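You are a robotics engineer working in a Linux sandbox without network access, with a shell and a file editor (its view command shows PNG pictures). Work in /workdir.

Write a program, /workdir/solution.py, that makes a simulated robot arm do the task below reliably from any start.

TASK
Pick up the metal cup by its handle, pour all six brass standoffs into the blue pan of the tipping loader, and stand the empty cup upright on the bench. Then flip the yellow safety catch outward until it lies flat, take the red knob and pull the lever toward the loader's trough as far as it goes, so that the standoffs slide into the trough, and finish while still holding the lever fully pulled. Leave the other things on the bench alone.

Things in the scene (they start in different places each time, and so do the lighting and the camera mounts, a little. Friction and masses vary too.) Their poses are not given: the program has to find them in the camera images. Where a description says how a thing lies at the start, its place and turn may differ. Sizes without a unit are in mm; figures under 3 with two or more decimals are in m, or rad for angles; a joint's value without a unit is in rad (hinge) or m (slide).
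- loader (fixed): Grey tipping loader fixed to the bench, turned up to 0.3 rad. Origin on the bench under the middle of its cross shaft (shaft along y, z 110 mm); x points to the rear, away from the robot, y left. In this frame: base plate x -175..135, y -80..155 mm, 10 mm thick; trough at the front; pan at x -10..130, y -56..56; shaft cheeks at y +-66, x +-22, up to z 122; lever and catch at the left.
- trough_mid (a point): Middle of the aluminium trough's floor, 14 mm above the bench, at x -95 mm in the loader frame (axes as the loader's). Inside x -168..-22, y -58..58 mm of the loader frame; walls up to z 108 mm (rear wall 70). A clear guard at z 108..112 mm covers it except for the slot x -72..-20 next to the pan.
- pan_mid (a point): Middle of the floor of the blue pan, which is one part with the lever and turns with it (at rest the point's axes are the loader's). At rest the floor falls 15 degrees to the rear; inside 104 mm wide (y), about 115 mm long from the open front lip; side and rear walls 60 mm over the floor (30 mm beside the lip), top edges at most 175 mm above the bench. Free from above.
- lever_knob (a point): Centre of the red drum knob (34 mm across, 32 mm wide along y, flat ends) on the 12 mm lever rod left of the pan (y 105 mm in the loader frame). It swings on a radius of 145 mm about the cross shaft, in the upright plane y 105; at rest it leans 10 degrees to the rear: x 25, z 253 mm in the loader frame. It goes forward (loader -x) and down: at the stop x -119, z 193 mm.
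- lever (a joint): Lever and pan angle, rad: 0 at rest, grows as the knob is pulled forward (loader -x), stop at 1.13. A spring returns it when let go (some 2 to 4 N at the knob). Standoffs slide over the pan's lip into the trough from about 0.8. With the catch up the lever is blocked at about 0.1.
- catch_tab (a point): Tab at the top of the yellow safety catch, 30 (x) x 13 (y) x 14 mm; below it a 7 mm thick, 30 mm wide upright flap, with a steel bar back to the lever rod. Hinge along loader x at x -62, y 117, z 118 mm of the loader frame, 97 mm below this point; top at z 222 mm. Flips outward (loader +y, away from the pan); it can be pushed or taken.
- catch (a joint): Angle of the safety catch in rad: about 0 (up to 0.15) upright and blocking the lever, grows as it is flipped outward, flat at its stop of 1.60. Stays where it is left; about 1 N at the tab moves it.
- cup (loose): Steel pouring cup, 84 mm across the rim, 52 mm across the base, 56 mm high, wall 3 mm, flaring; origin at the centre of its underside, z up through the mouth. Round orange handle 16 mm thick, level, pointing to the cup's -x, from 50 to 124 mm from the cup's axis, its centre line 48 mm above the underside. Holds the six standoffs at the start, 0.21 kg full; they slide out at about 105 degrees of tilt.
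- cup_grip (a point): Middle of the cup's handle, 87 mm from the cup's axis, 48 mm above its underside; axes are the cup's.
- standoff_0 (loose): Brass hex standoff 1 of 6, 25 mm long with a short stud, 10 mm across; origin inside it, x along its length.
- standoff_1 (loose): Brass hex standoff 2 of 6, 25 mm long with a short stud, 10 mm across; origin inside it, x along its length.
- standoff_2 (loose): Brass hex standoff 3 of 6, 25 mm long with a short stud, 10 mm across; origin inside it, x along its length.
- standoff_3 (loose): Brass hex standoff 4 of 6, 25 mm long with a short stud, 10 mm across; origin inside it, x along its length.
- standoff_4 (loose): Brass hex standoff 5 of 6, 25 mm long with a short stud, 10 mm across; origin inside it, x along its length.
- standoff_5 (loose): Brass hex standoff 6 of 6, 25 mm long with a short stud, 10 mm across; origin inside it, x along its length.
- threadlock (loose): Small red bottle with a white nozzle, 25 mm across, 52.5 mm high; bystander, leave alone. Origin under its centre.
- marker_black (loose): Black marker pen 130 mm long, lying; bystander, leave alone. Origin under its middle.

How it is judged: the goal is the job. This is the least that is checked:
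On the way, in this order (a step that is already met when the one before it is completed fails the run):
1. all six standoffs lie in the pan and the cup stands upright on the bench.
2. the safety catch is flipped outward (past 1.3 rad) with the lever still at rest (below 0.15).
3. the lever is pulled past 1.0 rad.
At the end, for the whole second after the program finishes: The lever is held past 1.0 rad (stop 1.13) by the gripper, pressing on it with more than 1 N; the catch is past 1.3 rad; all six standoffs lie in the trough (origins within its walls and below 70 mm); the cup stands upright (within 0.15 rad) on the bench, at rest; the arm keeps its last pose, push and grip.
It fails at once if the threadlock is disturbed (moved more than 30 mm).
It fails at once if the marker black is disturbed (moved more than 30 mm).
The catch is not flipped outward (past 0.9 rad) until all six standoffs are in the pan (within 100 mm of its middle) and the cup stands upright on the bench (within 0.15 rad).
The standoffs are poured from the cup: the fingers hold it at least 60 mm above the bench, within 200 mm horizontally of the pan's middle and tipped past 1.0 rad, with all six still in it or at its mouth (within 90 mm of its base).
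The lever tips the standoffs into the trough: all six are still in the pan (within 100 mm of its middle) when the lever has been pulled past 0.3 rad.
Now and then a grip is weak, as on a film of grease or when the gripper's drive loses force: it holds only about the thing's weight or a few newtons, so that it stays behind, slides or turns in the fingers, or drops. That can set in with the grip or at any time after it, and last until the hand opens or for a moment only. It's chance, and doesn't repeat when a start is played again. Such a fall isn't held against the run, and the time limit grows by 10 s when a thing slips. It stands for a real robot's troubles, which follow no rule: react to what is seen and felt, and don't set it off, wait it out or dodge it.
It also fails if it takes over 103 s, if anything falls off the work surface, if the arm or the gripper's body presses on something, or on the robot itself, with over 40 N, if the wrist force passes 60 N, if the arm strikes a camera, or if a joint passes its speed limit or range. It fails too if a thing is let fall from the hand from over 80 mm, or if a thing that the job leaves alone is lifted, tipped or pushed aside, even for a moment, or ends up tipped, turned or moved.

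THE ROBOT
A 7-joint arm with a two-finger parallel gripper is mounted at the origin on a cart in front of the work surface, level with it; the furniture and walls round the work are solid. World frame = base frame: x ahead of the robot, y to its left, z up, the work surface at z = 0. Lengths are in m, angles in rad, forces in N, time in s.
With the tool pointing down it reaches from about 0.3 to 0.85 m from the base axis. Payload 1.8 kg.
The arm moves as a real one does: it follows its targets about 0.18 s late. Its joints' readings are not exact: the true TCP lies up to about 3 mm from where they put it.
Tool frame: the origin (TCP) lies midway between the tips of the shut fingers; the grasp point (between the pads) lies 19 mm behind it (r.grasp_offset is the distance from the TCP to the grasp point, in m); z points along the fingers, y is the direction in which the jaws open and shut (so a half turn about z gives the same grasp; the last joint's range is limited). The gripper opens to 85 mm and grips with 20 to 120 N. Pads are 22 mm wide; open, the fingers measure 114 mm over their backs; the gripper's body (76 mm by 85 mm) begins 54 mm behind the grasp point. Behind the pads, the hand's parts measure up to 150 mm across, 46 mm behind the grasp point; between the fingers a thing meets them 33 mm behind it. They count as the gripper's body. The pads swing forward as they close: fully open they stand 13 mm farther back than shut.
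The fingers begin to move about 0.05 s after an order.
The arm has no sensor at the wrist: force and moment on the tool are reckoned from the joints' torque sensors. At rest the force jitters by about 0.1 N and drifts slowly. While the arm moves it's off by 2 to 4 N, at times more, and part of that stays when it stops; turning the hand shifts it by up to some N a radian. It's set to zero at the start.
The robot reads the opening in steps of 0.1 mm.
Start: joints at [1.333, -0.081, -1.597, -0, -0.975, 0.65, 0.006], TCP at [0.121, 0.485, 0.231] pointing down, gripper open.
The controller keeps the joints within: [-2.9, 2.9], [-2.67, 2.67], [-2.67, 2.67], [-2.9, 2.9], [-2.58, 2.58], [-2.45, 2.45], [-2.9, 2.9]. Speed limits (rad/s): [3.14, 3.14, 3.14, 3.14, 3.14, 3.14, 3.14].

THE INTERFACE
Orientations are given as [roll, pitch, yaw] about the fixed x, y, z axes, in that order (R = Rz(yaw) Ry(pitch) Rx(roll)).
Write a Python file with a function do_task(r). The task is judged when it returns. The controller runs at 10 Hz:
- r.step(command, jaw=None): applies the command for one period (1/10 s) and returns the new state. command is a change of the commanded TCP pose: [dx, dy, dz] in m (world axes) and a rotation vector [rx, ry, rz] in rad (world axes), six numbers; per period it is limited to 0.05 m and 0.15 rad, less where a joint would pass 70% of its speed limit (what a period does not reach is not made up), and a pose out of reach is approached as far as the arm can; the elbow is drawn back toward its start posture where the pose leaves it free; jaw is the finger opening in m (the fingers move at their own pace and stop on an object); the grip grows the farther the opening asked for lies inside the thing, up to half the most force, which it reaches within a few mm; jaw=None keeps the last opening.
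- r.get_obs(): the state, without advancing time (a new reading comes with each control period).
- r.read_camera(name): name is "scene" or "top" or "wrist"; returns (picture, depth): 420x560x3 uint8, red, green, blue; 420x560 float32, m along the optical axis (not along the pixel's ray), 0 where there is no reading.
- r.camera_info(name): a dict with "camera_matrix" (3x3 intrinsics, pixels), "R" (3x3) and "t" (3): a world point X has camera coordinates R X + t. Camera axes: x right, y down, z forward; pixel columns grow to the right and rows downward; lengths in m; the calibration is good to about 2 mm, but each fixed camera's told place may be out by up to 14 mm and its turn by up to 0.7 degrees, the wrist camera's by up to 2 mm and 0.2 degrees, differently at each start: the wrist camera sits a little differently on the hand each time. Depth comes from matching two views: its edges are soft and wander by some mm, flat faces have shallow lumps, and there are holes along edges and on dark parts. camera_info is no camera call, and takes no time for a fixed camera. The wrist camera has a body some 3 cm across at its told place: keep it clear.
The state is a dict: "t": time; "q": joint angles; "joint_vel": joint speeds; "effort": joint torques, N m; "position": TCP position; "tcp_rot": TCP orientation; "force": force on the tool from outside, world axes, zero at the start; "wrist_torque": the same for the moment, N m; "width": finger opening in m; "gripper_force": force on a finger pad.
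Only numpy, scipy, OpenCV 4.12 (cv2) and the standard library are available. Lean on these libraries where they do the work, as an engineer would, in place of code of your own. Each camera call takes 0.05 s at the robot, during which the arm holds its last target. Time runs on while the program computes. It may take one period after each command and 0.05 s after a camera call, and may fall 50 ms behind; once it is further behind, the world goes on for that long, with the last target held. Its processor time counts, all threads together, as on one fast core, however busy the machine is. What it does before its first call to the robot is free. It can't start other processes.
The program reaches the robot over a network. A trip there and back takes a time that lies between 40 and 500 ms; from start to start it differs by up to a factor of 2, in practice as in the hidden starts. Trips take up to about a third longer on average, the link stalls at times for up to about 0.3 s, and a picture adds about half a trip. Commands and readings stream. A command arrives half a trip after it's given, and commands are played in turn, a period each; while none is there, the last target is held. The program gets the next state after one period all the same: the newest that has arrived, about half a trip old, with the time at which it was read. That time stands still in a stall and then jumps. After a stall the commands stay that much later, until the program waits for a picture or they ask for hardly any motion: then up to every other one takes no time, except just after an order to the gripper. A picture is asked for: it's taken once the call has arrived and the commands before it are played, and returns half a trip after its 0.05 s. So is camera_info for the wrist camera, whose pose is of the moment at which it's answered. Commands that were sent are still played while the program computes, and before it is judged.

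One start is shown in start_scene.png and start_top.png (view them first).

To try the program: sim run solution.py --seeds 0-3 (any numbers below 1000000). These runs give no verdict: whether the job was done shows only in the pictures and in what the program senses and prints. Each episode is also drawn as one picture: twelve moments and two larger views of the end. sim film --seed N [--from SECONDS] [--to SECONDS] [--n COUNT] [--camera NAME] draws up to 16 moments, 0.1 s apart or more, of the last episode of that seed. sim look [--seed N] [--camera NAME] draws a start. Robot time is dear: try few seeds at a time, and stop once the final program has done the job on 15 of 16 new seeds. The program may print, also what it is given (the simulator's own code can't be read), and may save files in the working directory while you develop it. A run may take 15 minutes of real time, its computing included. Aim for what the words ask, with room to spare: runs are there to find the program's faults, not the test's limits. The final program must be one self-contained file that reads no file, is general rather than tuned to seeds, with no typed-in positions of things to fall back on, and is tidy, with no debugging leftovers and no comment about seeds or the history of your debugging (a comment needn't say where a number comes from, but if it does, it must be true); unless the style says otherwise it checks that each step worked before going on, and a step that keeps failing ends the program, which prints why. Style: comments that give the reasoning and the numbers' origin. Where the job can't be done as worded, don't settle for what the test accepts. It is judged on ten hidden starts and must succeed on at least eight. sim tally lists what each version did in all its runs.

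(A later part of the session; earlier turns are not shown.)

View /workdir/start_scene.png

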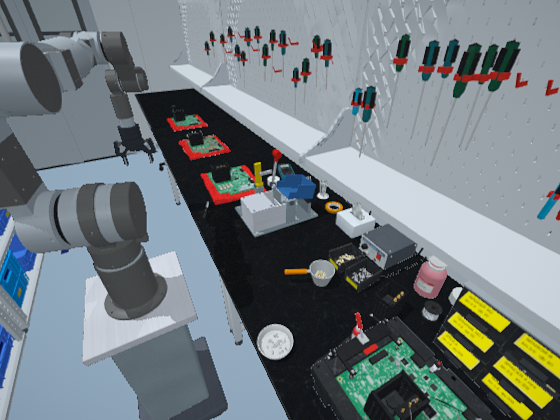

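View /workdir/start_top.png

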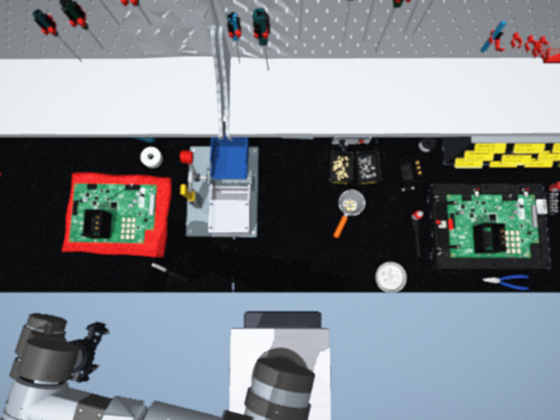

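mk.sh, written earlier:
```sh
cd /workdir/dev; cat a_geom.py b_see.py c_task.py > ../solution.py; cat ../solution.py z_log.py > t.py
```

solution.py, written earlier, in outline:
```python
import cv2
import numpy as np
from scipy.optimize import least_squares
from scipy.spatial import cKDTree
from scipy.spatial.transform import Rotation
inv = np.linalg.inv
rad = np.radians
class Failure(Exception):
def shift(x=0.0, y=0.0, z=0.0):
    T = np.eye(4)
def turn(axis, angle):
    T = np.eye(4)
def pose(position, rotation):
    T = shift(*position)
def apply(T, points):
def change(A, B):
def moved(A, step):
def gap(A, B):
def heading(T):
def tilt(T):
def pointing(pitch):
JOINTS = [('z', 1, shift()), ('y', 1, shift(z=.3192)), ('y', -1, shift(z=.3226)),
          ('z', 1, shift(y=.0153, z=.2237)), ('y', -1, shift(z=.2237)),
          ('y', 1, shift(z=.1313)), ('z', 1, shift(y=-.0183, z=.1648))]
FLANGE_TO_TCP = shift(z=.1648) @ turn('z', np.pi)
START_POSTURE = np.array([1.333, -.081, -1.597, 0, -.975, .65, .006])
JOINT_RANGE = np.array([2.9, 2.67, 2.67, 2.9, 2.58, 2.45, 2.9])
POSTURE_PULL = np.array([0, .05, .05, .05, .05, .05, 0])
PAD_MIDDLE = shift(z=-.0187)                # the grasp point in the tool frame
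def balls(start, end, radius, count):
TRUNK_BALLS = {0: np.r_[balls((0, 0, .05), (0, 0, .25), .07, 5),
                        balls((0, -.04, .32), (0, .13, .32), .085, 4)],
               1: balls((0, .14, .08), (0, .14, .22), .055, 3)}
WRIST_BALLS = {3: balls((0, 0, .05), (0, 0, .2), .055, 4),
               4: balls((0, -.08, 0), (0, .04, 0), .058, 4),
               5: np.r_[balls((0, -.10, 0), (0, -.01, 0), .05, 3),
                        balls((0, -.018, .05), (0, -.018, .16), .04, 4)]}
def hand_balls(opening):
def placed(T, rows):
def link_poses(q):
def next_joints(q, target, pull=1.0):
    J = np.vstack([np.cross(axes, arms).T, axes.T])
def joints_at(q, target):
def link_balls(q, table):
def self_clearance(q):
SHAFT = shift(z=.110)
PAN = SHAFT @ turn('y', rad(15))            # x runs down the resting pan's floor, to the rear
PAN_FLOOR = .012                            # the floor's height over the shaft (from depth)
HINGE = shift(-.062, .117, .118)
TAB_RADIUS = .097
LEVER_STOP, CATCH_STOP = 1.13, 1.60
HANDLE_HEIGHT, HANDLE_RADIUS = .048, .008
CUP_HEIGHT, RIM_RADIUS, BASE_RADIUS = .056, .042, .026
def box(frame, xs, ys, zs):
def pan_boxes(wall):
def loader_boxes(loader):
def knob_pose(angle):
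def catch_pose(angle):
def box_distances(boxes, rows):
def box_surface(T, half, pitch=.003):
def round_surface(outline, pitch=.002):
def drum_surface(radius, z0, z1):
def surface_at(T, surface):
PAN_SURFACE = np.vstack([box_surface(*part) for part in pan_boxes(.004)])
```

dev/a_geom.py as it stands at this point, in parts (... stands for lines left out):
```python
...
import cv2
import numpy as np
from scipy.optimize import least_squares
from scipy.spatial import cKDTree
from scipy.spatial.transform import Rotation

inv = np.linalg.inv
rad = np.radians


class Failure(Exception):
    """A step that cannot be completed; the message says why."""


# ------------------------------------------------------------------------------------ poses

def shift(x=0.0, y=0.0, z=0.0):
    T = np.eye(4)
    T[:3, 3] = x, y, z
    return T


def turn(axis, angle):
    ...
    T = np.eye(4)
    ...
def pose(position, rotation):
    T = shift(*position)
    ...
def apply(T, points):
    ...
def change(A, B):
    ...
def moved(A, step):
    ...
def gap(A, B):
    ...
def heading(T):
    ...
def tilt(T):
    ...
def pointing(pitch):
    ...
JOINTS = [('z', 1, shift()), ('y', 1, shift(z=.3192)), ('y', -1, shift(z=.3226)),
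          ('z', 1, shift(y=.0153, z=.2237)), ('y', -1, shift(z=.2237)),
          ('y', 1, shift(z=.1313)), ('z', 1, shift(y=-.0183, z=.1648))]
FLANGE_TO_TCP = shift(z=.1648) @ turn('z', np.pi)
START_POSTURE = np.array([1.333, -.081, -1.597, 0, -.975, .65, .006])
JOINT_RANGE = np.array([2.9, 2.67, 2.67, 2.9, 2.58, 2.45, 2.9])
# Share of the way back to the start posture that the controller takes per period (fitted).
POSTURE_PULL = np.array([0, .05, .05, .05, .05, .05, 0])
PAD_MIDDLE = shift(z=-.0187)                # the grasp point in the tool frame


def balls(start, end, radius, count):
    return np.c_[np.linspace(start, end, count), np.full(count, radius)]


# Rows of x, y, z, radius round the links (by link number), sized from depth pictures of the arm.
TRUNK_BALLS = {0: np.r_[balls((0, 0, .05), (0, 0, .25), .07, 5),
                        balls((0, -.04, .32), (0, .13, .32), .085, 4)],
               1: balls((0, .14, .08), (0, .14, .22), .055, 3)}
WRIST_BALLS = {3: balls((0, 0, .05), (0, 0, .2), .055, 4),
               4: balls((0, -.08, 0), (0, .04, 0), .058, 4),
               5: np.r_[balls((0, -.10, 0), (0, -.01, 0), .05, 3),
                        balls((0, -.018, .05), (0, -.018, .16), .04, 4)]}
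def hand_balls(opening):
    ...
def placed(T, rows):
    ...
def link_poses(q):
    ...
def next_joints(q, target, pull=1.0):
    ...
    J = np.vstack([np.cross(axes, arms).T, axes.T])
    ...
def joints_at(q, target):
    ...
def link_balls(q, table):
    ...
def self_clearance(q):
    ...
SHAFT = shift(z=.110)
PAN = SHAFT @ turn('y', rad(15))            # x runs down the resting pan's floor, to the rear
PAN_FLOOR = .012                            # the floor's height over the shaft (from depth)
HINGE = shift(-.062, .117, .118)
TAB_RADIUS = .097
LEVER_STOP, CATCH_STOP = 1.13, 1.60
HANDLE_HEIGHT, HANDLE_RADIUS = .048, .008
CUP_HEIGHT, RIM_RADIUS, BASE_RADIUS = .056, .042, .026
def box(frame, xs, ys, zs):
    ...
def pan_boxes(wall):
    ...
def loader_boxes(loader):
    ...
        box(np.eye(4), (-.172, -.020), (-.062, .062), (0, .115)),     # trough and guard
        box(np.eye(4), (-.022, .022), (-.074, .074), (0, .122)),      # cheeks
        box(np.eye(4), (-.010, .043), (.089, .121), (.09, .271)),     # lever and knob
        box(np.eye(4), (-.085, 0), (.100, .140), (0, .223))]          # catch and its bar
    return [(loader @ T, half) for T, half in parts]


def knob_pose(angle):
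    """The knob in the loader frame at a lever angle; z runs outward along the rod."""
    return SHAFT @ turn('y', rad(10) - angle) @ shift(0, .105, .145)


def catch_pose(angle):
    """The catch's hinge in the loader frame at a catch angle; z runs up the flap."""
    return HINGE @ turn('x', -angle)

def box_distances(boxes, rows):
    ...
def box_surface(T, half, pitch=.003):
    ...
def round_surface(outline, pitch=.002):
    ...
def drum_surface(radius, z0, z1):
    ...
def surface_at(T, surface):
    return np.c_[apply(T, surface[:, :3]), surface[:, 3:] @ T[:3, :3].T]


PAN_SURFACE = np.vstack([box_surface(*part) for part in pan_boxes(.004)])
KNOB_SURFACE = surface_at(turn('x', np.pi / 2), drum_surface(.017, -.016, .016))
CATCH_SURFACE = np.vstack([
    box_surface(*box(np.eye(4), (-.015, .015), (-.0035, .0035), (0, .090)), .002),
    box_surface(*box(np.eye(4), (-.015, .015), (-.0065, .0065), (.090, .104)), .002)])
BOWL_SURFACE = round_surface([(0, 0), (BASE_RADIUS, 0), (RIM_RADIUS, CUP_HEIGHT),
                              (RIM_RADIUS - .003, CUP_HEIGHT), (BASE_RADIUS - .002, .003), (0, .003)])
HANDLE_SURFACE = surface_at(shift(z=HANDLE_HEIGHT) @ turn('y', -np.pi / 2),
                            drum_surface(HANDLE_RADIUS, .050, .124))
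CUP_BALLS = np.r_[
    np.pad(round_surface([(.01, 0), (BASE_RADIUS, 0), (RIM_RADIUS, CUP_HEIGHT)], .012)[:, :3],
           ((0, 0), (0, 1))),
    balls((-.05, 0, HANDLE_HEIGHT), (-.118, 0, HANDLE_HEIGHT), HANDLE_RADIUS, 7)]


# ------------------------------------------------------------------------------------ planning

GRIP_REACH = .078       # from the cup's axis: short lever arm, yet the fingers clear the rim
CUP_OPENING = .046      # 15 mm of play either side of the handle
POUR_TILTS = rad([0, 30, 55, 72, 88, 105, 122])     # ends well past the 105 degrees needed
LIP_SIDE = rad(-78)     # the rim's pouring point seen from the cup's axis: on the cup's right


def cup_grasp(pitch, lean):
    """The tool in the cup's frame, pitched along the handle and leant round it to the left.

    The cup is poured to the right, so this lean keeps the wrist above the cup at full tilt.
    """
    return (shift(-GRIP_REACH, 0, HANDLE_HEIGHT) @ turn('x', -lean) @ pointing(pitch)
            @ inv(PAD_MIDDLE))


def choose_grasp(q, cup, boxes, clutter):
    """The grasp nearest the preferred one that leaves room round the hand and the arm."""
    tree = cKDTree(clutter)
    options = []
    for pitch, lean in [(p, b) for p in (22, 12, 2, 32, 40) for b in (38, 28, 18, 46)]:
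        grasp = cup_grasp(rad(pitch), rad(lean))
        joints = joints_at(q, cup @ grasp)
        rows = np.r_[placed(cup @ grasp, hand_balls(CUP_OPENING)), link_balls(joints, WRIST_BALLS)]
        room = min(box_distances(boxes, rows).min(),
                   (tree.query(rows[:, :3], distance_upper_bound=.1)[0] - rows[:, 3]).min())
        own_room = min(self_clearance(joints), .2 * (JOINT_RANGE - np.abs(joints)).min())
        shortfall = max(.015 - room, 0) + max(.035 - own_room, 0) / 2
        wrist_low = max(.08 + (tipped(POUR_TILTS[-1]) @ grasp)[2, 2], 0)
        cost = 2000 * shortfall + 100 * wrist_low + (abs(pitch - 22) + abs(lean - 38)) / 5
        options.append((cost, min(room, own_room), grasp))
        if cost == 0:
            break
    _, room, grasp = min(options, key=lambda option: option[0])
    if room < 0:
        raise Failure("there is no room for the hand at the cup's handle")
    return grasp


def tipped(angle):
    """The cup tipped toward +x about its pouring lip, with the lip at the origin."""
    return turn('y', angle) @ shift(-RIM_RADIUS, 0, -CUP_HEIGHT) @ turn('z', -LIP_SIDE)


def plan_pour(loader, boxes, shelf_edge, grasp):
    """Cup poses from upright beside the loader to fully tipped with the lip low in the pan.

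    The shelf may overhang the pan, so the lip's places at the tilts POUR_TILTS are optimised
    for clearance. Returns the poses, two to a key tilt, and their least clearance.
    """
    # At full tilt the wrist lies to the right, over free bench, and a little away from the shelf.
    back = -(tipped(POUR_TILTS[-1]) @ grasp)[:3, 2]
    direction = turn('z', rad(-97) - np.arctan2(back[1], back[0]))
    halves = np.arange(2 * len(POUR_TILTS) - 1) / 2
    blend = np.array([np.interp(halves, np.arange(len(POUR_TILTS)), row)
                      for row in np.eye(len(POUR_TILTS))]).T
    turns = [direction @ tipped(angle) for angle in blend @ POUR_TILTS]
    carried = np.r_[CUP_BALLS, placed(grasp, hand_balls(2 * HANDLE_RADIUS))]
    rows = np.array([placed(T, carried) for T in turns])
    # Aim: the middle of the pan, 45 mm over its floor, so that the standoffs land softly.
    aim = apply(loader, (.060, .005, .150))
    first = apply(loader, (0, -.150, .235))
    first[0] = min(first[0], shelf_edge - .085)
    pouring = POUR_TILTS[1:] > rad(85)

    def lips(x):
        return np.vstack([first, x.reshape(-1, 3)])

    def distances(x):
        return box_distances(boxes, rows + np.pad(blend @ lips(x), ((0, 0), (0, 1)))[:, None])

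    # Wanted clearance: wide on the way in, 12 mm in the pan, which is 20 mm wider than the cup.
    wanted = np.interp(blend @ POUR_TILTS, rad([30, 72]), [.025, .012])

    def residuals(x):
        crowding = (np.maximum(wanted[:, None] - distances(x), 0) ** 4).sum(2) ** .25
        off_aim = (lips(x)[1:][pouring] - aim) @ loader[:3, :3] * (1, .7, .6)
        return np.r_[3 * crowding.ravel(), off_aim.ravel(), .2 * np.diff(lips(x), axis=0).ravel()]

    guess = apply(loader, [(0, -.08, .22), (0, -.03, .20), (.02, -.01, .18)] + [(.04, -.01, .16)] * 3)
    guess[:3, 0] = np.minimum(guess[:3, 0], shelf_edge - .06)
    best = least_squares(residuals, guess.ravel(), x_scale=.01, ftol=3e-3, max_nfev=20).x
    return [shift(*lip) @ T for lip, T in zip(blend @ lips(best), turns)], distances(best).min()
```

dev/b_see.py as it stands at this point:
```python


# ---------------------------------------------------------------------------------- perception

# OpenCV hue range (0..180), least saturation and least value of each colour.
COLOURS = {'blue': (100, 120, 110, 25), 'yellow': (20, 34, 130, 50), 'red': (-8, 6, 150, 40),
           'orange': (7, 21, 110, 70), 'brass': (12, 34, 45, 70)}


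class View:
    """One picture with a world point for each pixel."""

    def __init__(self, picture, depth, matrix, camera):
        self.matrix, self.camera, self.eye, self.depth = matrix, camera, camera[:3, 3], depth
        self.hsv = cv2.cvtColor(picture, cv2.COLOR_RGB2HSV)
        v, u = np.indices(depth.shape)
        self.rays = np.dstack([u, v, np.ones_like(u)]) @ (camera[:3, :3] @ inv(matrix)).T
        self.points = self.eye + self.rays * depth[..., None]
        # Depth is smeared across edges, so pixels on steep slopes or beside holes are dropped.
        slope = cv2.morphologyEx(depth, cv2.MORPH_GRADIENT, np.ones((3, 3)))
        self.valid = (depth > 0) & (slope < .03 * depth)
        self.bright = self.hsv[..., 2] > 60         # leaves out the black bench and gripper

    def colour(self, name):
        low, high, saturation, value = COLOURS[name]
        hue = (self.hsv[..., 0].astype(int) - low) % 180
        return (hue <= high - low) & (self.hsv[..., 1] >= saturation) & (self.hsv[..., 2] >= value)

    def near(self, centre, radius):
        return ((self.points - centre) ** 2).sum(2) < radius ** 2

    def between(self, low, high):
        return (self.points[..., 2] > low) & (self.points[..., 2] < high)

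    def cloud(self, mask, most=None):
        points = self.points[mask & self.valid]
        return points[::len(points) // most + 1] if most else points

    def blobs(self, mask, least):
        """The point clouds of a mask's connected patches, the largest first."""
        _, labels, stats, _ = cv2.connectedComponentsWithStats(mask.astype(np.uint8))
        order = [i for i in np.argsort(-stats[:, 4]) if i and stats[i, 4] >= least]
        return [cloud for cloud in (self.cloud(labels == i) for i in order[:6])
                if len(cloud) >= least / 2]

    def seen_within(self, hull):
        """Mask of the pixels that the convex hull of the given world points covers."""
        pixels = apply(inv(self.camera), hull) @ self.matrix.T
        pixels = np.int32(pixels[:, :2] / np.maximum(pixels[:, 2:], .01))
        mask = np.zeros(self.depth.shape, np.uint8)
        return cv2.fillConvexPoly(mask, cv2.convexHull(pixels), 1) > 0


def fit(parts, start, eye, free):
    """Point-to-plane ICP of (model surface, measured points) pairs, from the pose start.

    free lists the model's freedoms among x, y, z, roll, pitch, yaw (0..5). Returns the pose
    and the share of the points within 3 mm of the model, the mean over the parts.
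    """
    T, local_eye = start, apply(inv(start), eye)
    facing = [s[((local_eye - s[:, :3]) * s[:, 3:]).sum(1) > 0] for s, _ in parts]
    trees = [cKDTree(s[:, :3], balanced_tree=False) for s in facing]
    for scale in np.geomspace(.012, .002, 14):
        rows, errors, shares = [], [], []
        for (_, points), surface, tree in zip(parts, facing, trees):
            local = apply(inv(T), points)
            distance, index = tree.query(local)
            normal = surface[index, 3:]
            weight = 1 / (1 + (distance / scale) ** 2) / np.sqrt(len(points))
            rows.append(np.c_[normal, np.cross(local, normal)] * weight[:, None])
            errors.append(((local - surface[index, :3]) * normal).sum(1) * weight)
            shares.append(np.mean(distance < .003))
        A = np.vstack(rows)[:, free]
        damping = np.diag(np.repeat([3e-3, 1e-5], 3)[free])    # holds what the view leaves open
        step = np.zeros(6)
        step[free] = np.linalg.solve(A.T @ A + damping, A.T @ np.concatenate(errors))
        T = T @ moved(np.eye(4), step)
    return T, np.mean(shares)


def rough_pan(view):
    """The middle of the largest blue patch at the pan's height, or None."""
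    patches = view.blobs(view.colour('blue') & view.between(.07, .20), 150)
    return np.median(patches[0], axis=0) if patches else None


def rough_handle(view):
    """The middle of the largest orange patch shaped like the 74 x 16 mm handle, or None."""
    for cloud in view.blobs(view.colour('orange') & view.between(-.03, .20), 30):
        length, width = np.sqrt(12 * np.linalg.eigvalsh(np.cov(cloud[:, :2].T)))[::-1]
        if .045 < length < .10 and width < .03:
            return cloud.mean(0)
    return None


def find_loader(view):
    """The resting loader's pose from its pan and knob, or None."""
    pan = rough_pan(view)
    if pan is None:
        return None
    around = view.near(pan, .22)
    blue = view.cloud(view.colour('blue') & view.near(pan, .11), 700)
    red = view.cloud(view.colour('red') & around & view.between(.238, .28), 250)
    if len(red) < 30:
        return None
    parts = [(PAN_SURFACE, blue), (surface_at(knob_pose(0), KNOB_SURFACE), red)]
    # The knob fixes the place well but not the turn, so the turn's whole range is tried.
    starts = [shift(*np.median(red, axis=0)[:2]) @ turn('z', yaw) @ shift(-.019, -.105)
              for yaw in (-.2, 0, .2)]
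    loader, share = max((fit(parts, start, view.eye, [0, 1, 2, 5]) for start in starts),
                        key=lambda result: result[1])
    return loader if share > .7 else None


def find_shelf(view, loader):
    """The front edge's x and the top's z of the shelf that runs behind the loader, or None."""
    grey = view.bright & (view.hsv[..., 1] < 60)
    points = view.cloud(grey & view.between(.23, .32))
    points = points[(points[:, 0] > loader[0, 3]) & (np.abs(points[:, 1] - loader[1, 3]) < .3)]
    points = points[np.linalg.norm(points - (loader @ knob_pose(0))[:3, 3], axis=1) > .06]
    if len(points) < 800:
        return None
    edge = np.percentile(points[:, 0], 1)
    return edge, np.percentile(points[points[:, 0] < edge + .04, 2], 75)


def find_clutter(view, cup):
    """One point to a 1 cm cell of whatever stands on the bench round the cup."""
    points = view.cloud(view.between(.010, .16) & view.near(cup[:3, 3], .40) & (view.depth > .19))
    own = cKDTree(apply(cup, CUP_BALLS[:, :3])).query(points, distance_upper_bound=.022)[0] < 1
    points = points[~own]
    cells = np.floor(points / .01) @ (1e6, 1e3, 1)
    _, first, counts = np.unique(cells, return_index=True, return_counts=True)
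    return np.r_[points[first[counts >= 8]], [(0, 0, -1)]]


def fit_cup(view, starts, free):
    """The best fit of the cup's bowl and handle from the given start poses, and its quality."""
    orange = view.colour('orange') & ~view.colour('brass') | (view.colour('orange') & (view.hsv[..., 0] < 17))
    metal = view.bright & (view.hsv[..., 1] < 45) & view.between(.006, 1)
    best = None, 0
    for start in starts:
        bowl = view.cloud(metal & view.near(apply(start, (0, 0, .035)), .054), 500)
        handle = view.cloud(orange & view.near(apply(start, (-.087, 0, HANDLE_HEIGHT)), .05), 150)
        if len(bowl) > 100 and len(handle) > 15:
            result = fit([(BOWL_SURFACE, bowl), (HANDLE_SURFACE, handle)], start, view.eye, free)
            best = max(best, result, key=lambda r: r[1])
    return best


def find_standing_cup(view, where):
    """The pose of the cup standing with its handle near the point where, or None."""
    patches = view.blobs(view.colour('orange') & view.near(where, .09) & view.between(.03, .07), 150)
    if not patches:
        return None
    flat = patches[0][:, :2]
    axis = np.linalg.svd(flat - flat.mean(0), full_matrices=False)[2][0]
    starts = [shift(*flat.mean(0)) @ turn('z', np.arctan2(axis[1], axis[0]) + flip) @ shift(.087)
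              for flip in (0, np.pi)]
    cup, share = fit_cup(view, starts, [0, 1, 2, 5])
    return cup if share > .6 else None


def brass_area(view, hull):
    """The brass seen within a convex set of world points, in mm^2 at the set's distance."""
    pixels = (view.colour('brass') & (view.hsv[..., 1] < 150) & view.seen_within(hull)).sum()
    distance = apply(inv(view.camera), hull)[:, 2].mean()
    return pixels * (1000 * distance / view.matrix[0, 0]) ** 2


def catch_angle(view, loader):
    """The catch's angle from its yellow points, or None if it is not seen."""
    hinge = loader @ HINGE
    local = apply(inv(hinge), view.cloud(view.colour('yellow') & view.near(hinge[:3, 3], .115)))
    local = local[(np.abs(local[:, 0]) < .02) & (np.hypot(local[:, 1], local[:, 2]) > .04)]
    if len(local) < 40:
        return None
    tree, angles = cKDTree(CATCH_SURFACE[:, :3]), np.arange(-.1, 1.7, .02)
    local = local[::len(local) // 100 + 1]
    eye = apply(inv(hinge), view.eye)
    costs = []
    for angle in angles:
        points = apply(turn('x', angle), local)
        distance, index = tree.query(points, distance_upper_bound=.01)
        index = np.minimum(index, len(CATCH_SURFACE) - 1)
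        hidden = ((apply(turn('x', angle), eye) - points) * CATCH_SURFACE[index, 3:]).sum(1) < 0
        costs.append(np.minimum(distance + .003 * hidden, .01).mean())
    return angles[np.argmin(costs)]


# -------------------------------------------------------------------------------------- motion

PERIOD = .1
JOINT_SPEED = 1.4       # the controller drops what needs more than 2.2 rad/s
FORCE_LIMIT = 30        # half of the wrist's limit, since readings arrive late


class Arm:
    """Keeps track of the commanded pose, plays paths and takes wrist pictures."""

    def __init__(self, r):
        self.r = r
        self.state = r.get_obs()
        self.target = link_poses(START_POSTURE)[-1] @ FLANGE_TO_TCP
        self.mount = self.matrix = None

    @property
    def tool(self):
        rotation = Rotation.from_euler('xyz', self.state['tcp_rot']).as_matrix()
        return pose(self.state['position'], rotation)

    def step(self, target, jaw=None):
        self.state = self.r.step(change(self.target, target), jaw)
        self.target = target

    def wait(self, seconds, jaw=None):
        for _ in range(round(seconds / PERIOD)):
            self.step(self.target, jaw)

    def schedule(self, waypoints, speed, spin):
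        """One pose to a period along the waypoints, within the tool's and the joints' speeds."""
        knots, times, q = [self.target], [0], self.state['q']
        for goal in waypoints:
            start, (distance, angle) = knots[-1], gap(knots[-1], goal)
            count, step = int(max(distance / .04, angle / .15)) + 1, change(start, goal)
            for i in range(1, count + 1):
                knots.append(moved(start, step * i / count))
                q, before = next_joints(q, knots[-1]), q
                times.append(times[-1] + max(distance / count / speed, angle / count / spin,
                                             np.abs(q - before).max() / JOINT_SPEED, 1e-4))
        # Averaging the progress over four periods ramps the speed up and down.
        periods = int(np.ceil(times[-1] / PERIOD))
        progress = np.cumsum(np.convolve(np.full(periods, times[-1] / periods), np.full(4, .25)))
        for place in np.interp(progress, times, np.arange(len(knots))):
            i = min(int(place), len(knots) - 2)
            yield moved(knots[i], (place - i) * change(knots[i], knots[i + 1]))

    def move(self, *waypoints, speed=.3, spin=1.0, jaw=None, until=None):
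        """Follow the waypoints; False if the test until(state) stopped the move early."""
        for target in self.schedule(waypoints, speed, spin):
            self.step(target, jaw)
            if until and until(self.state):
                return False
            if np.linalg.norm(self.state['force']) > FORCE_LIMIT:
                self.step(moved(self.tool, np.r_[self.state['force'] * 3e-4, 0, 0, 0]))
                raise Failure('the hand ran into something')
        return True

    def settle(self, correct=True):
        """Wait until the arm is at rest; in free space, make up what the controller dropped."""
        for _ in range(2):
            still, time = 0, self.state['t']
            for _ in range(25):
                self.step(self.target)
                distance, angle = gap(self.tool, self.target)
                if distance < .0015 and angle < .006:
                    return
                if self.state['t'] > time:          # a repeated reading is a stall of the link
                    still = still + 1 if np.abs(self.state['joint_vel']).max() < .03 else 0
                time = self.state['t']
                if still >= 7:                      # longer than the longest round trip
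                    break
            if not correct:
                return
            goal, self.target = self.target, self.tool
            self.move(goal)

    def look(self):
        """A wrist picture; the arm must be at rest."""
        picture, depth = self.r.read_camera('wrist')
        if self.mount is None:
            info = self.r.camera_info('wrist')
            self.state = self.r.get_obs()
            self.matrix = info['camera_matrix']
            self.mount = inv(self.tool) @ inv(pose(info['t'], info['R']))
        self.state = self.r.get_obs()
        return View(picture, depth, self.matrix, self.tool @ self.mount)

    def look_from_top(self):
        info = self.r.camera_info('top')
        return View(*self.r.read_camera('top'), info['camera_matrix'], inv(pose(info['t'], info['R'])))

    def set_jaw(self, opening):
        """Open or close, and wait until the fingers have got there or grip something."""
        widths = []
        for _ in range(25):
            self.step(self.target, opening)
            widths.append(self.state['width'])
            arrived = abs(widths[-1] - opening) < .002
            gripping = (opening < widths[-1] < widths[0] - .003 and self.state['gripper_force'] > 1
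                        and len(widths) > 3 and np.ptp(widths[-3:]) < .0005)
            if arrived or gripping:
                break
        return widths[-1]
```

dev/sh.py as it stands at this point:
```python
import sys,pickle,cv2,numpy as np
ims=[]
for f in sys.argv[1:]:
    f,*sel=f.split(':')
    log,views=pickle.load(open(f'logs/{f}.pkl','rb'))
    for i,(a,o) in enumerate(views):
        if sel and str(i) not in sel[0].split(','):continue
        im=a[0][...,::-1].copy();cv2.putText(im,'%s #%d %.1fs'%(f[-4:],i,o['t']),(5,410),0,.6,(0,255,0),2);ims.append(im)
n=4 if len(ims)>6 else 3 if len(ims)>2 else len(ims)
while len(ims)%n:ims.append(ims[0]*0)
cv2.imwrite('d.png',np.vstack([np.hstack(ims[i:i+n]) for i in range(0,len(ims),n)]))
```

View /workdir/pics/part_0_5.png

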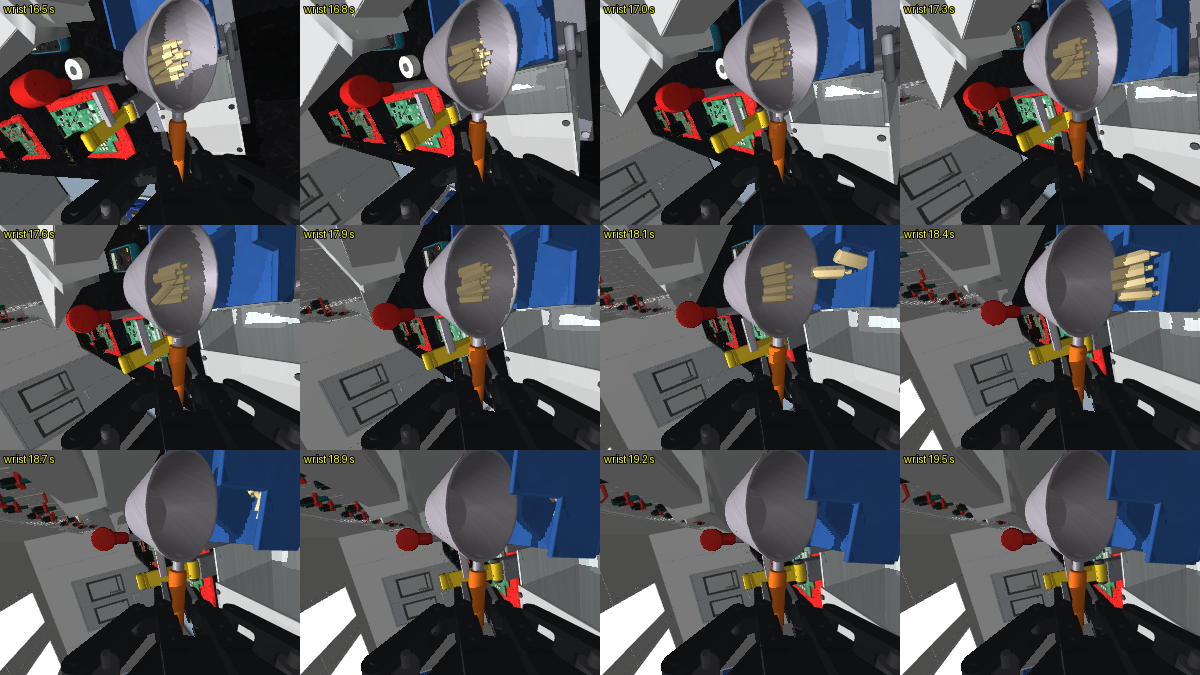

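```bash
cd /workdir/dev; python3 - <<'E'
s=open('a_geom.py').read()
s=s[:s.index('# ------------------------------------------------------------------------------------ planning')]
s=s.replace('''PAD_MIDDLE = shift(z=-.0187)                # the grasp point in the tool frame
''','')
s=s.replace('''class Failure(Exception):
    """A step that cannot be completed; the message says why."""
''','''class Failure(Exception):
    """A step that cannot be completed; the message says why."""


class Slip(Exception):
    """The cup is no longer held as it was taken."""
''')
s=s.replace('''def knob_pose(angle):
    """The knob in the loader frame at a lever angle; z runs outward along the rod."""
    return SHAFT @ turn('y', rad(10) - angle) @ shift(0, .105, .145)
''','''def shelf_boxes(edge, top):
    """The shelf (30 mm thick) and the 30 degree slope of its brackets, which jut out 4 mm."""
    return [box(shift(edge, 0, top), (-.004, .3), (-1, 1), (-.033, .003)),
            box(shift(edge, 0, top) @ turn('y', rad(-30)), (.03, .3), (-1, 1), (-.02, .005))]


def lever_motion(angle):
    """What carries the lever's parts from rest to a lever angle, in the loader frame."""
    return SHAFT @ turn('y', -angle) @ inv(SHAFT)


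def knob_pose(angle):
    """The knob in the loader frame at a lever angle; z runs outward along the rod."""
    return lever_motion(angle) @ SHAFT @ turn('y', rad(10)) @ shift(0, .105, .145)
''')
i=s.index('CUP_BALLS = np.r_[')
s=s[:i]+'''CUP_SAMPLE = np.r_[BOWL_SURFACE[::23], HANDLE_SURFACE[::11]]
BOWL_SHELL = round_surface([(.01, 0), (BASE_RADIUS, 0), (RIM_RADIUS, CUP_HEIGHT)], .012)[:, :3]
CUP_BALLS = np.r_[np.pad(BOWL_SHELL, ((0, 0), (0, 1))),
                  balls((-.05, 0, HANDLE_HEIGHT), (-.118, 0, HANDLE_HEIGHT), HANDLE_RADIUS, 7)]


def lowest_point(cup):
    rows = placed(cup, CUP_BALLS)
    rows[:, 2] -= rows[:, 3]
    return rows[np.argmin(rows[:, 2]), :3]


def standing(cup):
    return tilt(cup) < .10 and abs(cup[2, 3]) < .007


'''
s+='''# ------------------------------------------------------------------------------------ planning

# Where the handle is held: near the bowl for a short lever arm, yet the fingers clear the rim.
GRIP = shift(-.066, 0, HANDLE_HEIGHT)
GRIP_DEPTH = .025       # of the handle's centre line behind the finger tips; the pads are 37 long
CUP_OPENING = .046      # 15 mm of play either side of the handle
POUR_TILTS = rad([0, 30, 55, 72, 88, 105, 122])     # ends well past the 105 degrees needed
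LIP_SIDE = rad(-78)     # the rim's pouring point seen from the cup's axis: on the cup's right


def hand_on_handle(pitch, lean, depth=GRIP_DEPTH):
    """The tool relative to the gripped point: pitched along the handle, leant round it leftward."""
    return turn('x', -rad(lean)) @ pointing(rad(pitch)) @ shift(z=depth)


# The cup is poured to its right, so a lean to the left keeps the wrist above it at full tilt;
# the pitch keeps the wrist on the robot's side, away from the shelf.
POURING_GRASP = GRIP @ hand_on_handle(22, 38)


class Surroundings:
    """The loader and the shelf as boxes, and everything else on the bench as points."""

    def __init__(self, loader, edge, top):
        self.loader, self.edge = loader, edge
        self.shelf = shelf_boxes(edge, top)
        self.boxes = loader_boxes(loader) + self.shelf
        self.clutter = None

    def room(self, rows):
        """The least free distance round the given balls."""
        nearest = self.clutter.query(rows[:, :3], distance_upper_bound=.2)[0] - rows[:, 3]
        return min(box_distances(self.boxes, rows).min(), nearest.min())


def arm_room(q):
    """How far the arm is from itself and from its joints' ends (0.1 rad counting as 2 cm)."""
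    return min(self_clearance(q), .2 * (JOINT_RANGE - np.abs(q)).min())


def choose_hand(q, cup, world, wish, leans):
    """The tool's pose on the handle that is nearest the wished-for grasp and has room."""
    grip = cup @ GRIP
    level = (shift(*grip[:3, 3]) @ turn('z', heading(grip))
             @ turn('y', -np.arcsin(grip[2, 0])))           # x along the handle, y horizontal
    tools = [level @ hand_on_handle(pitch, lean, depth) for depth in (GRIP_DEPTH, .012)
             for pitch in (-20, 2, 12, 22, 32, 42) for lean in leans]
    offers = []
    for tool in tools:
        distance, angle = gap(tool, cup @ wish)
        rows = placed(tool, hand_balls(CUP_OPENING))
        room = min(world.room(rows), (rows[:, 2] - rows[:, 3]).min() + .008)
        offers.append((angle + 30 * distance * .5 + 100 * max(.014 - room, 0), room, tool))
    best = np.inf, -1, None
    for cost, room, tool in sorted(offers, key=lambda offer: offer[0]):
        if cost > best[0]:
            break
        joints = joints_at(q, tool)
        spare = min(arm_room(joints), world.room(link_balls(joints, WRIST_BALLS)))
        best = min(best, (cost + 50 * max(.035 - spare, 0), min(room, spare), tool),
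                   key=lambda offer: offer[0])
    if best[1] < 0:
        raise Failure("there is no room for the hand at the cup's handle")
    return best[2]


def free_spot(cup, world):
    """An upright pose near the given one with room for a cup that lands tilted."""
    def merit(spot):
        around = placed(spot, np.array([(.02, 0, .04, 0), (-.07, 0, .06, 0)]))
        return min(world.room(around), .12) - .15 * gap(spot, cup)[0]

    return max((shift(dx, dy) @ cup for dx in (0, -.03, .03, .06) for dy in np.arange(-3, 5) * .03),
               key=merit)


def tipped(angle):
    """The cup tipped toward +x about its pouring lip, with the lip at the origin."""
    return turn('y', angle) @ shift(-RIM_RADIUS, 0, -CUP_HEIGHT) @ turn('z', -LIP_SIDE)


def thread(rows, first, guess, boxes, wanted, off_aim):
    """Shifts that take a body clear through the boxes, and the least clearance on the way.

    The path has key places (first, then those to be found from guess) and a place midway
    between each two. rows are the body's balls and wanted the clearance at every place.
    off_aim(keys) gives further residuals.
    """
    count = len(guess) + 1
    blend = np.array([np.interp(np.arange(2 * count - 1) / 2, np.arange(count), row)
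                      for row in np.eye(count)]).T

    def keys(x):
        return np.vstack([first, x.reshape(-1, 3)])

    def distances(x):
        return box_distances(boxes, rows + np.pad(blend @ keys(x), ((0, 0), (0, 1)))[:, None])

    def residuals(x):
        crowding = (np.maximum(wanted[:, None] - distances(x), 0) ** 4).sum(2) ** .25
        length = np.diff(keys(x), axis=0)
        return np.r_[3 * crowding.ravel(), off_aim(keys(x)).ravel(), .2 * length.ravel()]

    best = least_squares(residuals, np.ravel(guess), x_scale=.01, ftol=3e-3, max_nfev=20).x
    return [shift(*place) for place in blend @ keys(best)], distances(best).min()


def plan_pour(world, grasp):
    """Cup poses from upright beside the loader to fully tipped with the lip low in the pan.

    The shelf may overhang the pan, so the lip's places are optimised for clearance.
    """
    loader = world.loader
    # At full tilt the wrist lies to the right, over free bench, and a little away from the shelf.
    back = -(tipped(POUR_TILTS[-1]) @ grasp)[:3, 2]
    direction = turn('z', rad(-97) - np.arctan2(back[1], back[0]))
    tilts = np.interp(np.arange(2 * len(POUR_TILTS) - 1) / 2, range(len(POUR_TILTS)), POUR_TILTS)
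    turns = [direction @ tipped(angle) for angle in tilts]
    carried = np.r_[CUP_BALLS, placed(grasp, hand_balls(2 * HANDLE_RADIUS))]
    first = apply(loader, (0, -.150, .235))
    first[0] = min(first[0], world.edge - .085)
    guess = apply(loader, [(0, -.08, .22), (0, -.03, .20), (.02, -.01, .18)] + [(.04, -.01, .16)] * 3)
    guess[:3, 0] = np.minimum(guess[:3, 0], world.edge - .06)
    # Aim: the middle of the pan, 45 mm over its floor, so that the standoffs land softly.
    # Their distance from the open front (x) weighs most.
    aim = apply(loader, (.060, .005, .150))
    # Clearance: wide on the way in, 12 mm at the pan, which is only 20 mm wider than the cup.
    places, room = thread(
        np.array([placed(T, carried) for T in turns]), first, guess, world.boxes,
        np.interp(tilts, rad([30, 72]), [.025, .012]),
        lambda lips: (lips[POUR_TILTS > rad(85)] - aim) @ loader[:3, :3] * (1, .7, .6))
    if room < 0:
        raise Failure('there is no room to pour between the pan and the shelf')
    return [place @ T for place, T in zip(places, turns)]


def plan_escape(world, tool, cup):
    """Tool poses that lift the held cup, unturned, to where it can swing freely."""
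    rise = np.array([min(world.edge - .16 - tool[0, 3], 0), 0, max(.31 - tool[2, 3], 0)])
    rows = np.r_[placed(cup, CUP_BALLS), placed(tool, hand_balls(2 * HANDLE_RADIUS))]
    guess = rise * np.array([(.3, 0, .1), (.7, 0, .4), (1, 0, 1)])
    places, _ = thread(np.array([rows] * 7), np.zeros(3), guess, world.boxes, np.full(7, .012),
                       lambda keys: keys[-1] - rise)
    return [place @ tool for place in places[1:]]


def plan_righting(tool, cup):
    """Tool poses that land a cup hanging askew and roll it upright on the bench.

    The hand keeps its orientation and the handle turns between the pads, while the cup's
    lowest point stays put on the bench. Returns the poses and the cup's final pose.
    """
    pads = apply(inv(cup), apply(tool, (0, 0, -GRIP_DEPTH)))
    held = shift(np.clip(pads[0], -.124, -.05), 0, HANDLE_HEIGHT)
    along = np.cross((0, 0, 1), tool[:3, 1])        # the level line in the pads' plane
    swing = change(cup, turn('z', np.arctan2(along[1], along[0])))[3:]
    offset = tool[:3, 3] - (cup @ held)[:3, 3]
    poses, steps = [], 8
    for i in range(steps + 1):
        cup = shift(z=-lowest_point(cup)[2]) @ cup
        # Pressing 2 mm gives the bench some 5 N to grip the cup's edge with.
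        press = .002 * min(1, tilt(cup) / .3)
        poses.append(pose((cup @ held)[:3, 3] + offset - (0, 0, press), tool[:3, :3]))
        if i < steps:
            contact = shift(*lowest_point(cup))
            cup = moved(contact, np.r_[0, 0, 0, swing / steps]) @ inv(contact) @ cup
    return poses, cup


KNOB_OPENING = .060     # 14 mm of play either side of the knob
KNOB_DEPTH = .015       # of the knob's centre behind the finger tips: the pads' flat on its ends


def plan_pull(q, world, loader):
    """A function that gives the tool's pose on the knob for a lever angle.

    A hand that does not turn with the lever makes the knob creep out of the pads. So it starts
    leaning as far to the rear as the shelf allows and ends as far forward as the arm allows.
    """
    def on_knob(angle, pitch):
        return loader @ shift(*knob_pose(angle)[:3, 3]) @ pointing(pitch) @ shift(z=KNOB_DEPTH)

    def shelf_room(pitch):
        rows = np.r_[hand_balls(KNOB_OPENING), [(0, 0, -.33, .14)]]     # the last is the wrist
        rows = placed(on_knob(0, pitch), rows[rows[:, 2] < -.05])
        return box_distances(world.shelf, rows).min()

    first = next((p for p in np.arange(-.4, .2, .1) if shelf_room(p) > .025), .2)
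    q = joints_at(q, on_knob(0, first))
    last = next((p for p in np.arange(first + LEVER_STOP, .2, -.1)
                 if arm_room(joints_at(q, on_knob(LEVER_STOP, p))) > .05), .2)
    return lambda angle: on_knob(angle, first + (last - first) * min(angle / LEVER_STOP, 1))
'''
s=s.replace('30 * distance * .5','15 * distance')
open('a_geom.py','w').write(s)

s=open('b_see.py').read()
mot=s[s.index('# -------------------------------------------------------------------------------------- motion'):]
s=s[:s.index('def find_clutter')]
s=s.replace('''# OpenCV hue range (0..180), least saturation and least value of each colour.
COLOURS = {'blue': (100, 120, 110, 25), 'yellow': (20, 34, 130, 50), 'red': (-8, 6, 150, 40),
           'orange': (7, 21, 110, 70), 'brass': (12, 34, 45, 70)}
''','''# OpenCV hue range (0..180), least saturation and least value of each colour. Over the black
# bench the wrist camera overexposes, which washes the orange handle out toward yellow.
COLOURS = {'blue': (98, 120, 100, 25), 'yellow': (20, 34, 90, 50), 'red': (-8, 6, 120, 40),
           'orange': (7, 21, 120, 70), 'washed orange': (6, 31, 85, 60), 'brass': (12, 34, 40, 60)}
''')
s=s.replace('''        self.rays = np.dstack([u, v, np.ones_like(u)]) @ (camera[:3, :3] @ inv(matrix)).T
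        self.points = self.eye + self.rays * depth[..., None]
''','''        rays = np.dstack([u, v, np.ones_like(u)]) @ (camera[:3, :3] @ inv(matrix)).T
        self.points = self.eye + rays * depth[..., None]
''')
i=s.index('    def seen_within');j=s.index('def fit(')
s=s[:i]+'''    def project(self, points):
        """Pixel columns and rows, and depths, of world points."""
        scaled = apply(inv(self.camera), points) @ self.matrix.T
        depth = np.maximum(scaled[:, 2], .01)
        return np.int32(np.round(scaled[:, :2] / depth[:, None])), depth

    def covered_by(self, hull):
        """Mask of the pixels that the convex hull of the given world points covers."""
        mask = np.zeros(self.depth.shape, np.uint8)
        return cv2.fillConvexPoly(mask, cv2.convexHull(self.project(hull)[0]), 1) > 0

    def area(self, mask, where):
        """The mask's area in mm^2 at the distance of the point where."""
        return mask.sum() * (1000 * self.project([where])[1][0] / self.matrix[0, 0]) ** 2

    def agreement(self, surface, tolerance):
        """The share of a surface's near side that is seen, less the share that is seen through."""
        points = surface[((self.eye - surface[:, :3]) * surface[:, 3:]).sum(1) > 0, :3]
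        pixels, depth = self.project(points)
        inside = ((pixels >= 0) & (pixels < self.depth.shape[::-1])).all(1)
        u, v = pixels[inside].T
        beyond = self.depth[v, u] - depth[inside]
        seen = (np.abs(beyond) < tolerance) & (self.hsv[v, u, 2] > 40)
        return (seen.sum() - (beyond > tolerance).sum()) / len(points)


'''+s[j:]
s+='''def find_clutter(view, cup):
    """One point to a 1 cm cell of whatever else stands on the bench round the cup."""
    beyond_hand = view.depth > .19
    points = view.cloud(view.between(.010, .16) & view.near(cup[:3, 3], .40) & beyond_hand)
    cells = np.floor(points / .01) @ (1e6, 1e3, 1)
    _, first, counts = np.unique(cells, return_index=True, return_counts=True)
    points = points[first[counts >= 8]]
    points = points[cKDTree(apply(cup, CUP_BALLS[:, :3])).query(points)[0] > .025]
    return cKDTree(np.r_[points, [(0, 0, -1)]])     # the point under the bench: never empty


def fit_cup(view, starts, free=(0, 1, 2, 3, 4, 5)):
    """The cup's pose, refined from the likeliest of the start poses, or None."""
    def score(T, tolerance):
        return view.agreement(surface_at(T, CUP_SAMPLE), tolerance)

    orange = view.colour('washed orange')
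    metal = (view.hsv[..., 2] > 45) & (view.hsv[..., 1] < 55) & view.between(.006, 1)
    results = []
    for T in sorted(starts, key=lambda T: -score(T, .012))[:4]:
        for _ in range(2):          # the second round picks its points by the first one's pose
            bowl = view.cloud(metal & view.near(apply(T, (0, 0, .035)), .054), 500)
            handle = view.cloud(orange & view.near(apply(T, (-.087, 0, HANDLE_HEIGHT)), .045), 150)
            parts = [part for part in ((BOWL_SURFACE, bowl), (HANDLE_SURFACE, handle))
                     if len(part[1]) > 15]
            if len(bowl) > 60:
                T = fit(parts, T, view.eye, list(free))[0]
        results.append((score(T, .004), T))
        if results[-1][0] > .5:
            break
    quality, cup = max(results, key=lambda result: result[0], default=(0, None))
    print('   q', [round(r[0], 2) for r in results])
    return cup if quality > .15 else None


def find_cup(view, world, where):
    """The pose of the cup, however it lies, with its handle near the point where; or None."""
    catch = (world.loader @ catch_pose(0) @ shift(z=.05))[:3, 3]
    mask = (view.colour('washed orange') & view.near(where, .22) & view.between(0, .26)
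            & ~view.near(catch, .065))
    starts = []
    for cloud in view.blobs(mask, 80)[:3]:
        middle = cloud.mean(0)
        axis = np.linalg.svd(cloud - middle, full_matrices=False)[2][0]
        # The points lie on the handle's near side, on average 6 mm before its centre line.
        middle += .006 * (middle - view.eye) / np.linalg.norm(middle - view.eye)
        for x in (axis, -axis):
            neck = middle + x * np.percentile((cloud - middle) @ x, 99)
            level = shift(*neck) @ turn('z', np.arctan2(x[1], x[0])) @ turn('y', -np.arcsin(x[2]))
            starts += [level @ turn('x', roll) @ shift(.05, 0, -HANDLE_HEIGHT)
                       for roll in rad(np.arange(0, 360, 20))]
    cup = fit_cup(view, starts)
    if cup is not None and standing(cup):
        return fit_cup(view, [shift(*cup[:3, 3]) @ turn('z', heading(cup))], (0, 1, 2, 5))
    return cup


def find_held_cup(view, tool, grasp):
    """The pose of the cup in the fingers, where it may have swung, rolled or slid; or None."""
    expected = tool @ inv(grasp)
    cup = fit_cup(view, [expected])
    if cup is not None and view.agreement(surface_at(cup, CUP_SAMPLE), .004) > .4:
        return cup
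    pads = tool @ shift(z=-GRIP_DEPTH)
    return fit_cup(view, [pads @ turn('y', swing) @ inv(pads) @ expected
                          @ GRIP @ turn('x', roll) @ shift(slide) @ inv(GRIP)
                          for swing in rad(np.arange(-120, 61, 12))
                          for roll in rad(np.arange(-140, 141, 20)) for slide in (0, .02, .04)])


def cup_content(view, cup):
    """The area in mm^2 of what lies in the bowl: brass-coloured, or standing proud of its wall."""
    x, y, z = np.moveaxis(apply(inv(cup), view.points), 2, 0)
    wall = BASE_RADIUS - .003 + (RIM_RADIUS - BASE_RADIUS) * z / CUP_HEIGHT - np.hypot(x, y)
    inside = (view.depth > 0) & (z > 0) & (z < .05) & (wall > -.002)
    mask = inside & (view.colour('brass') | (z > .009) & (z < .04) & (wall > .006))
    mask = cv2.morphologyEx(mask.astype(np.uint8), cv2.MORPH_OPEN, np.ones((3, 3)))
    return view.area(mask, cup[:3, 3])


def pan_content(view, loader, lever=0.0):
    """The area in mm^2 of what lies on the pan's blue floor."""
    pan = loader @ lever_motion(lever) @ PAN
    corners = apply(pan, [(x, y, z) for x in (0, .112) for y in (-.052, .052)
                          for z in (PAN_FLOOR, PAN_FLOOR + .012)])
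    x, y, z = np.moveaxis(apply(inv(pan), view.points), 2, 0)
    inside = (x > -.004) & (x < .118) & (np.abs(y) < .056) & (np.abs(z - PAN_FLOOR - .012) < .02)
    pale = view.colour('brass') | (view.hsv[..., 1] < 40) & (view.hsv[..., 2] > 150)
    return view.area(pale & view.covered_by(corners) & (inside | (view.depth == 0)), corners.mean(0))


def hinge_angle(view, surface, placing, angles):
    """The angle at which the surface, at the pose placing(angle), best explains the depth."""
    sample = surface[::len(surface) // 600 + 1]
    scores = np.array([sum(view.agreement(surface_at(placing(angle), sample), tolerance)
                           for tolerance in (.002, .005)) for angle in angles]) / 2
    print('   hq', scores.max())
    if scores.max() < .1:
        return None
    return angles[scores > .93 * scores.max()].mean()


def catch_angle(view, loader):
    return hinge_angle(view, CATCH_SURFACE, lambda angle: loader @ catch_pose(angle),
                       np.arange(-.1, 1.75, .02))


def lever_angle(view, loader):
    return hinge_angle(view, PAN_SURFACE, lambda angle: loader @ lever_motion(angle),
                       np.arange(-.1, 1.25, .01))


'''
open('b_see.py','w').write(s+mot)
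E
cat > off3.py <<'E'
import sys;sys.path.insert(0,'..')
from solution import *
import pickle,time
np.set_printoptions(precision=4,suppress=True)
def load(f):
    log,vs=pickle.load(open(f'logs/{f}.pkl','rb'))
    return [(View(*a),pose(o['position'],Rotation.from_euler('xyz',o['tcp_rot']).as_matrix())) for a,o in vs]
if __name__=='__main__':
  vs=load('224844592');L=find_loader(vs[1][0]);w=Surroundings(L,*find_shelf(vs[1][0],L))
  for i in (2,7):
    t=time.time();c=find_cup(vs[i][0],w,np.array([.4,-.27,.05]));print(c[:3,3],heading(c),cup_content(vs[i][0],c),time.time()-t)
  g=shift(-.078,0,.048)@hand_on_handle(2,38,.0187)
  for i in (3,4,5,6):
    t=time.time();c=find_held_cup(vs[i][0],vs[i][1],g);print(gap(c,vs[i][1]@inv(g)),cup_content(vs[i][0],c),time.time()-t)
  t=time.time();c=find_held_cup(vs[4][0],vs[4][1],shift(-.078,0,.048)@hand_on_handle(-50,0,.0187));print(gap(c,vs[4][1]@inv(g)),time.time()-t)
  for i in (1,8,9,10):
    t=time.time();a=lever_angle(vs[i][0],L);print(catch_angle(vs[i][0],L),a,pan_content(vs[i][0],L,a),time.time()-t)
  vs=load('224773596');c=find_cup(vs[2][0],w,np.array([.46,-.27,.05]));print(c[:3,3],heading(c),cup_content(vs[2][0],c))
E
sh mk.sh; OMP_NUM_THREADS=1 python3 off3.py
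```

```text
   q [np.float64(0.58)]
   q [np.float64(0.58)]
[ 0.4812 -0.2497  0.0005] 0.31474495673951797 769.236587228923 0.1312389373779297
   q [np.float64(0.62)]
   q [np.float64(0.66)]
[ 0.4807 -0.2509  0.001 ] 0.31599495328665494 0.0 0.11873388290405273
   q [np.float64(0.48)]
(np.float64(0.0022313180421483624), np.float64(0.019239544429988674)) 941.6727948154072 0.07269287109375
   q [np.float64(0.47)]
(np.float64(0.0020948506656319017), np.float64(0.017972868277217204)) 953.4284441574935 0.06132650375366211
   q [np.float64(0.58)]
(np.float64(0.004774218503026869), np.float64(0.023314208676772547)) 0.0 0.05426907539367676
   q [np.float64(0.56)]
(np.float64(0.004663982367744171), np.float64(0.02509483566443412)) 0.0 0.05249905586242676
   q [np.float64(0.49)]
(np.float64(0.002181888298286544), np.float64(0.026489477072532224)) 0.04869222640991211
   hq 0.3212996389891697
   hq 0.1219931271477663
0.08000000000000004 -5.551115123125783e-17 0.0 0.05595898628234863
   hq 0.3249097472924188
   hq 0.06357388316151202
None 0.00999999999999994 1344.5534104190135 0.05654764175415039
   hq 0.27526132404181186
   hq 0.208029197080292
1.5900000000000003 0.01499999999999994 1314.7558262762495 0.06058096885681152
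   hq 0.13186813186813187
   hq 0.48722627737226276
1.6000000000000003 1.0399999999999994 0.0 0.05815601348876953
   q [np.float64(0.64)]
   q [np.float64(0.61)]
[ 0.546  -0.2814  0.0021] -0.2258304452014622 796.5752702862512
```

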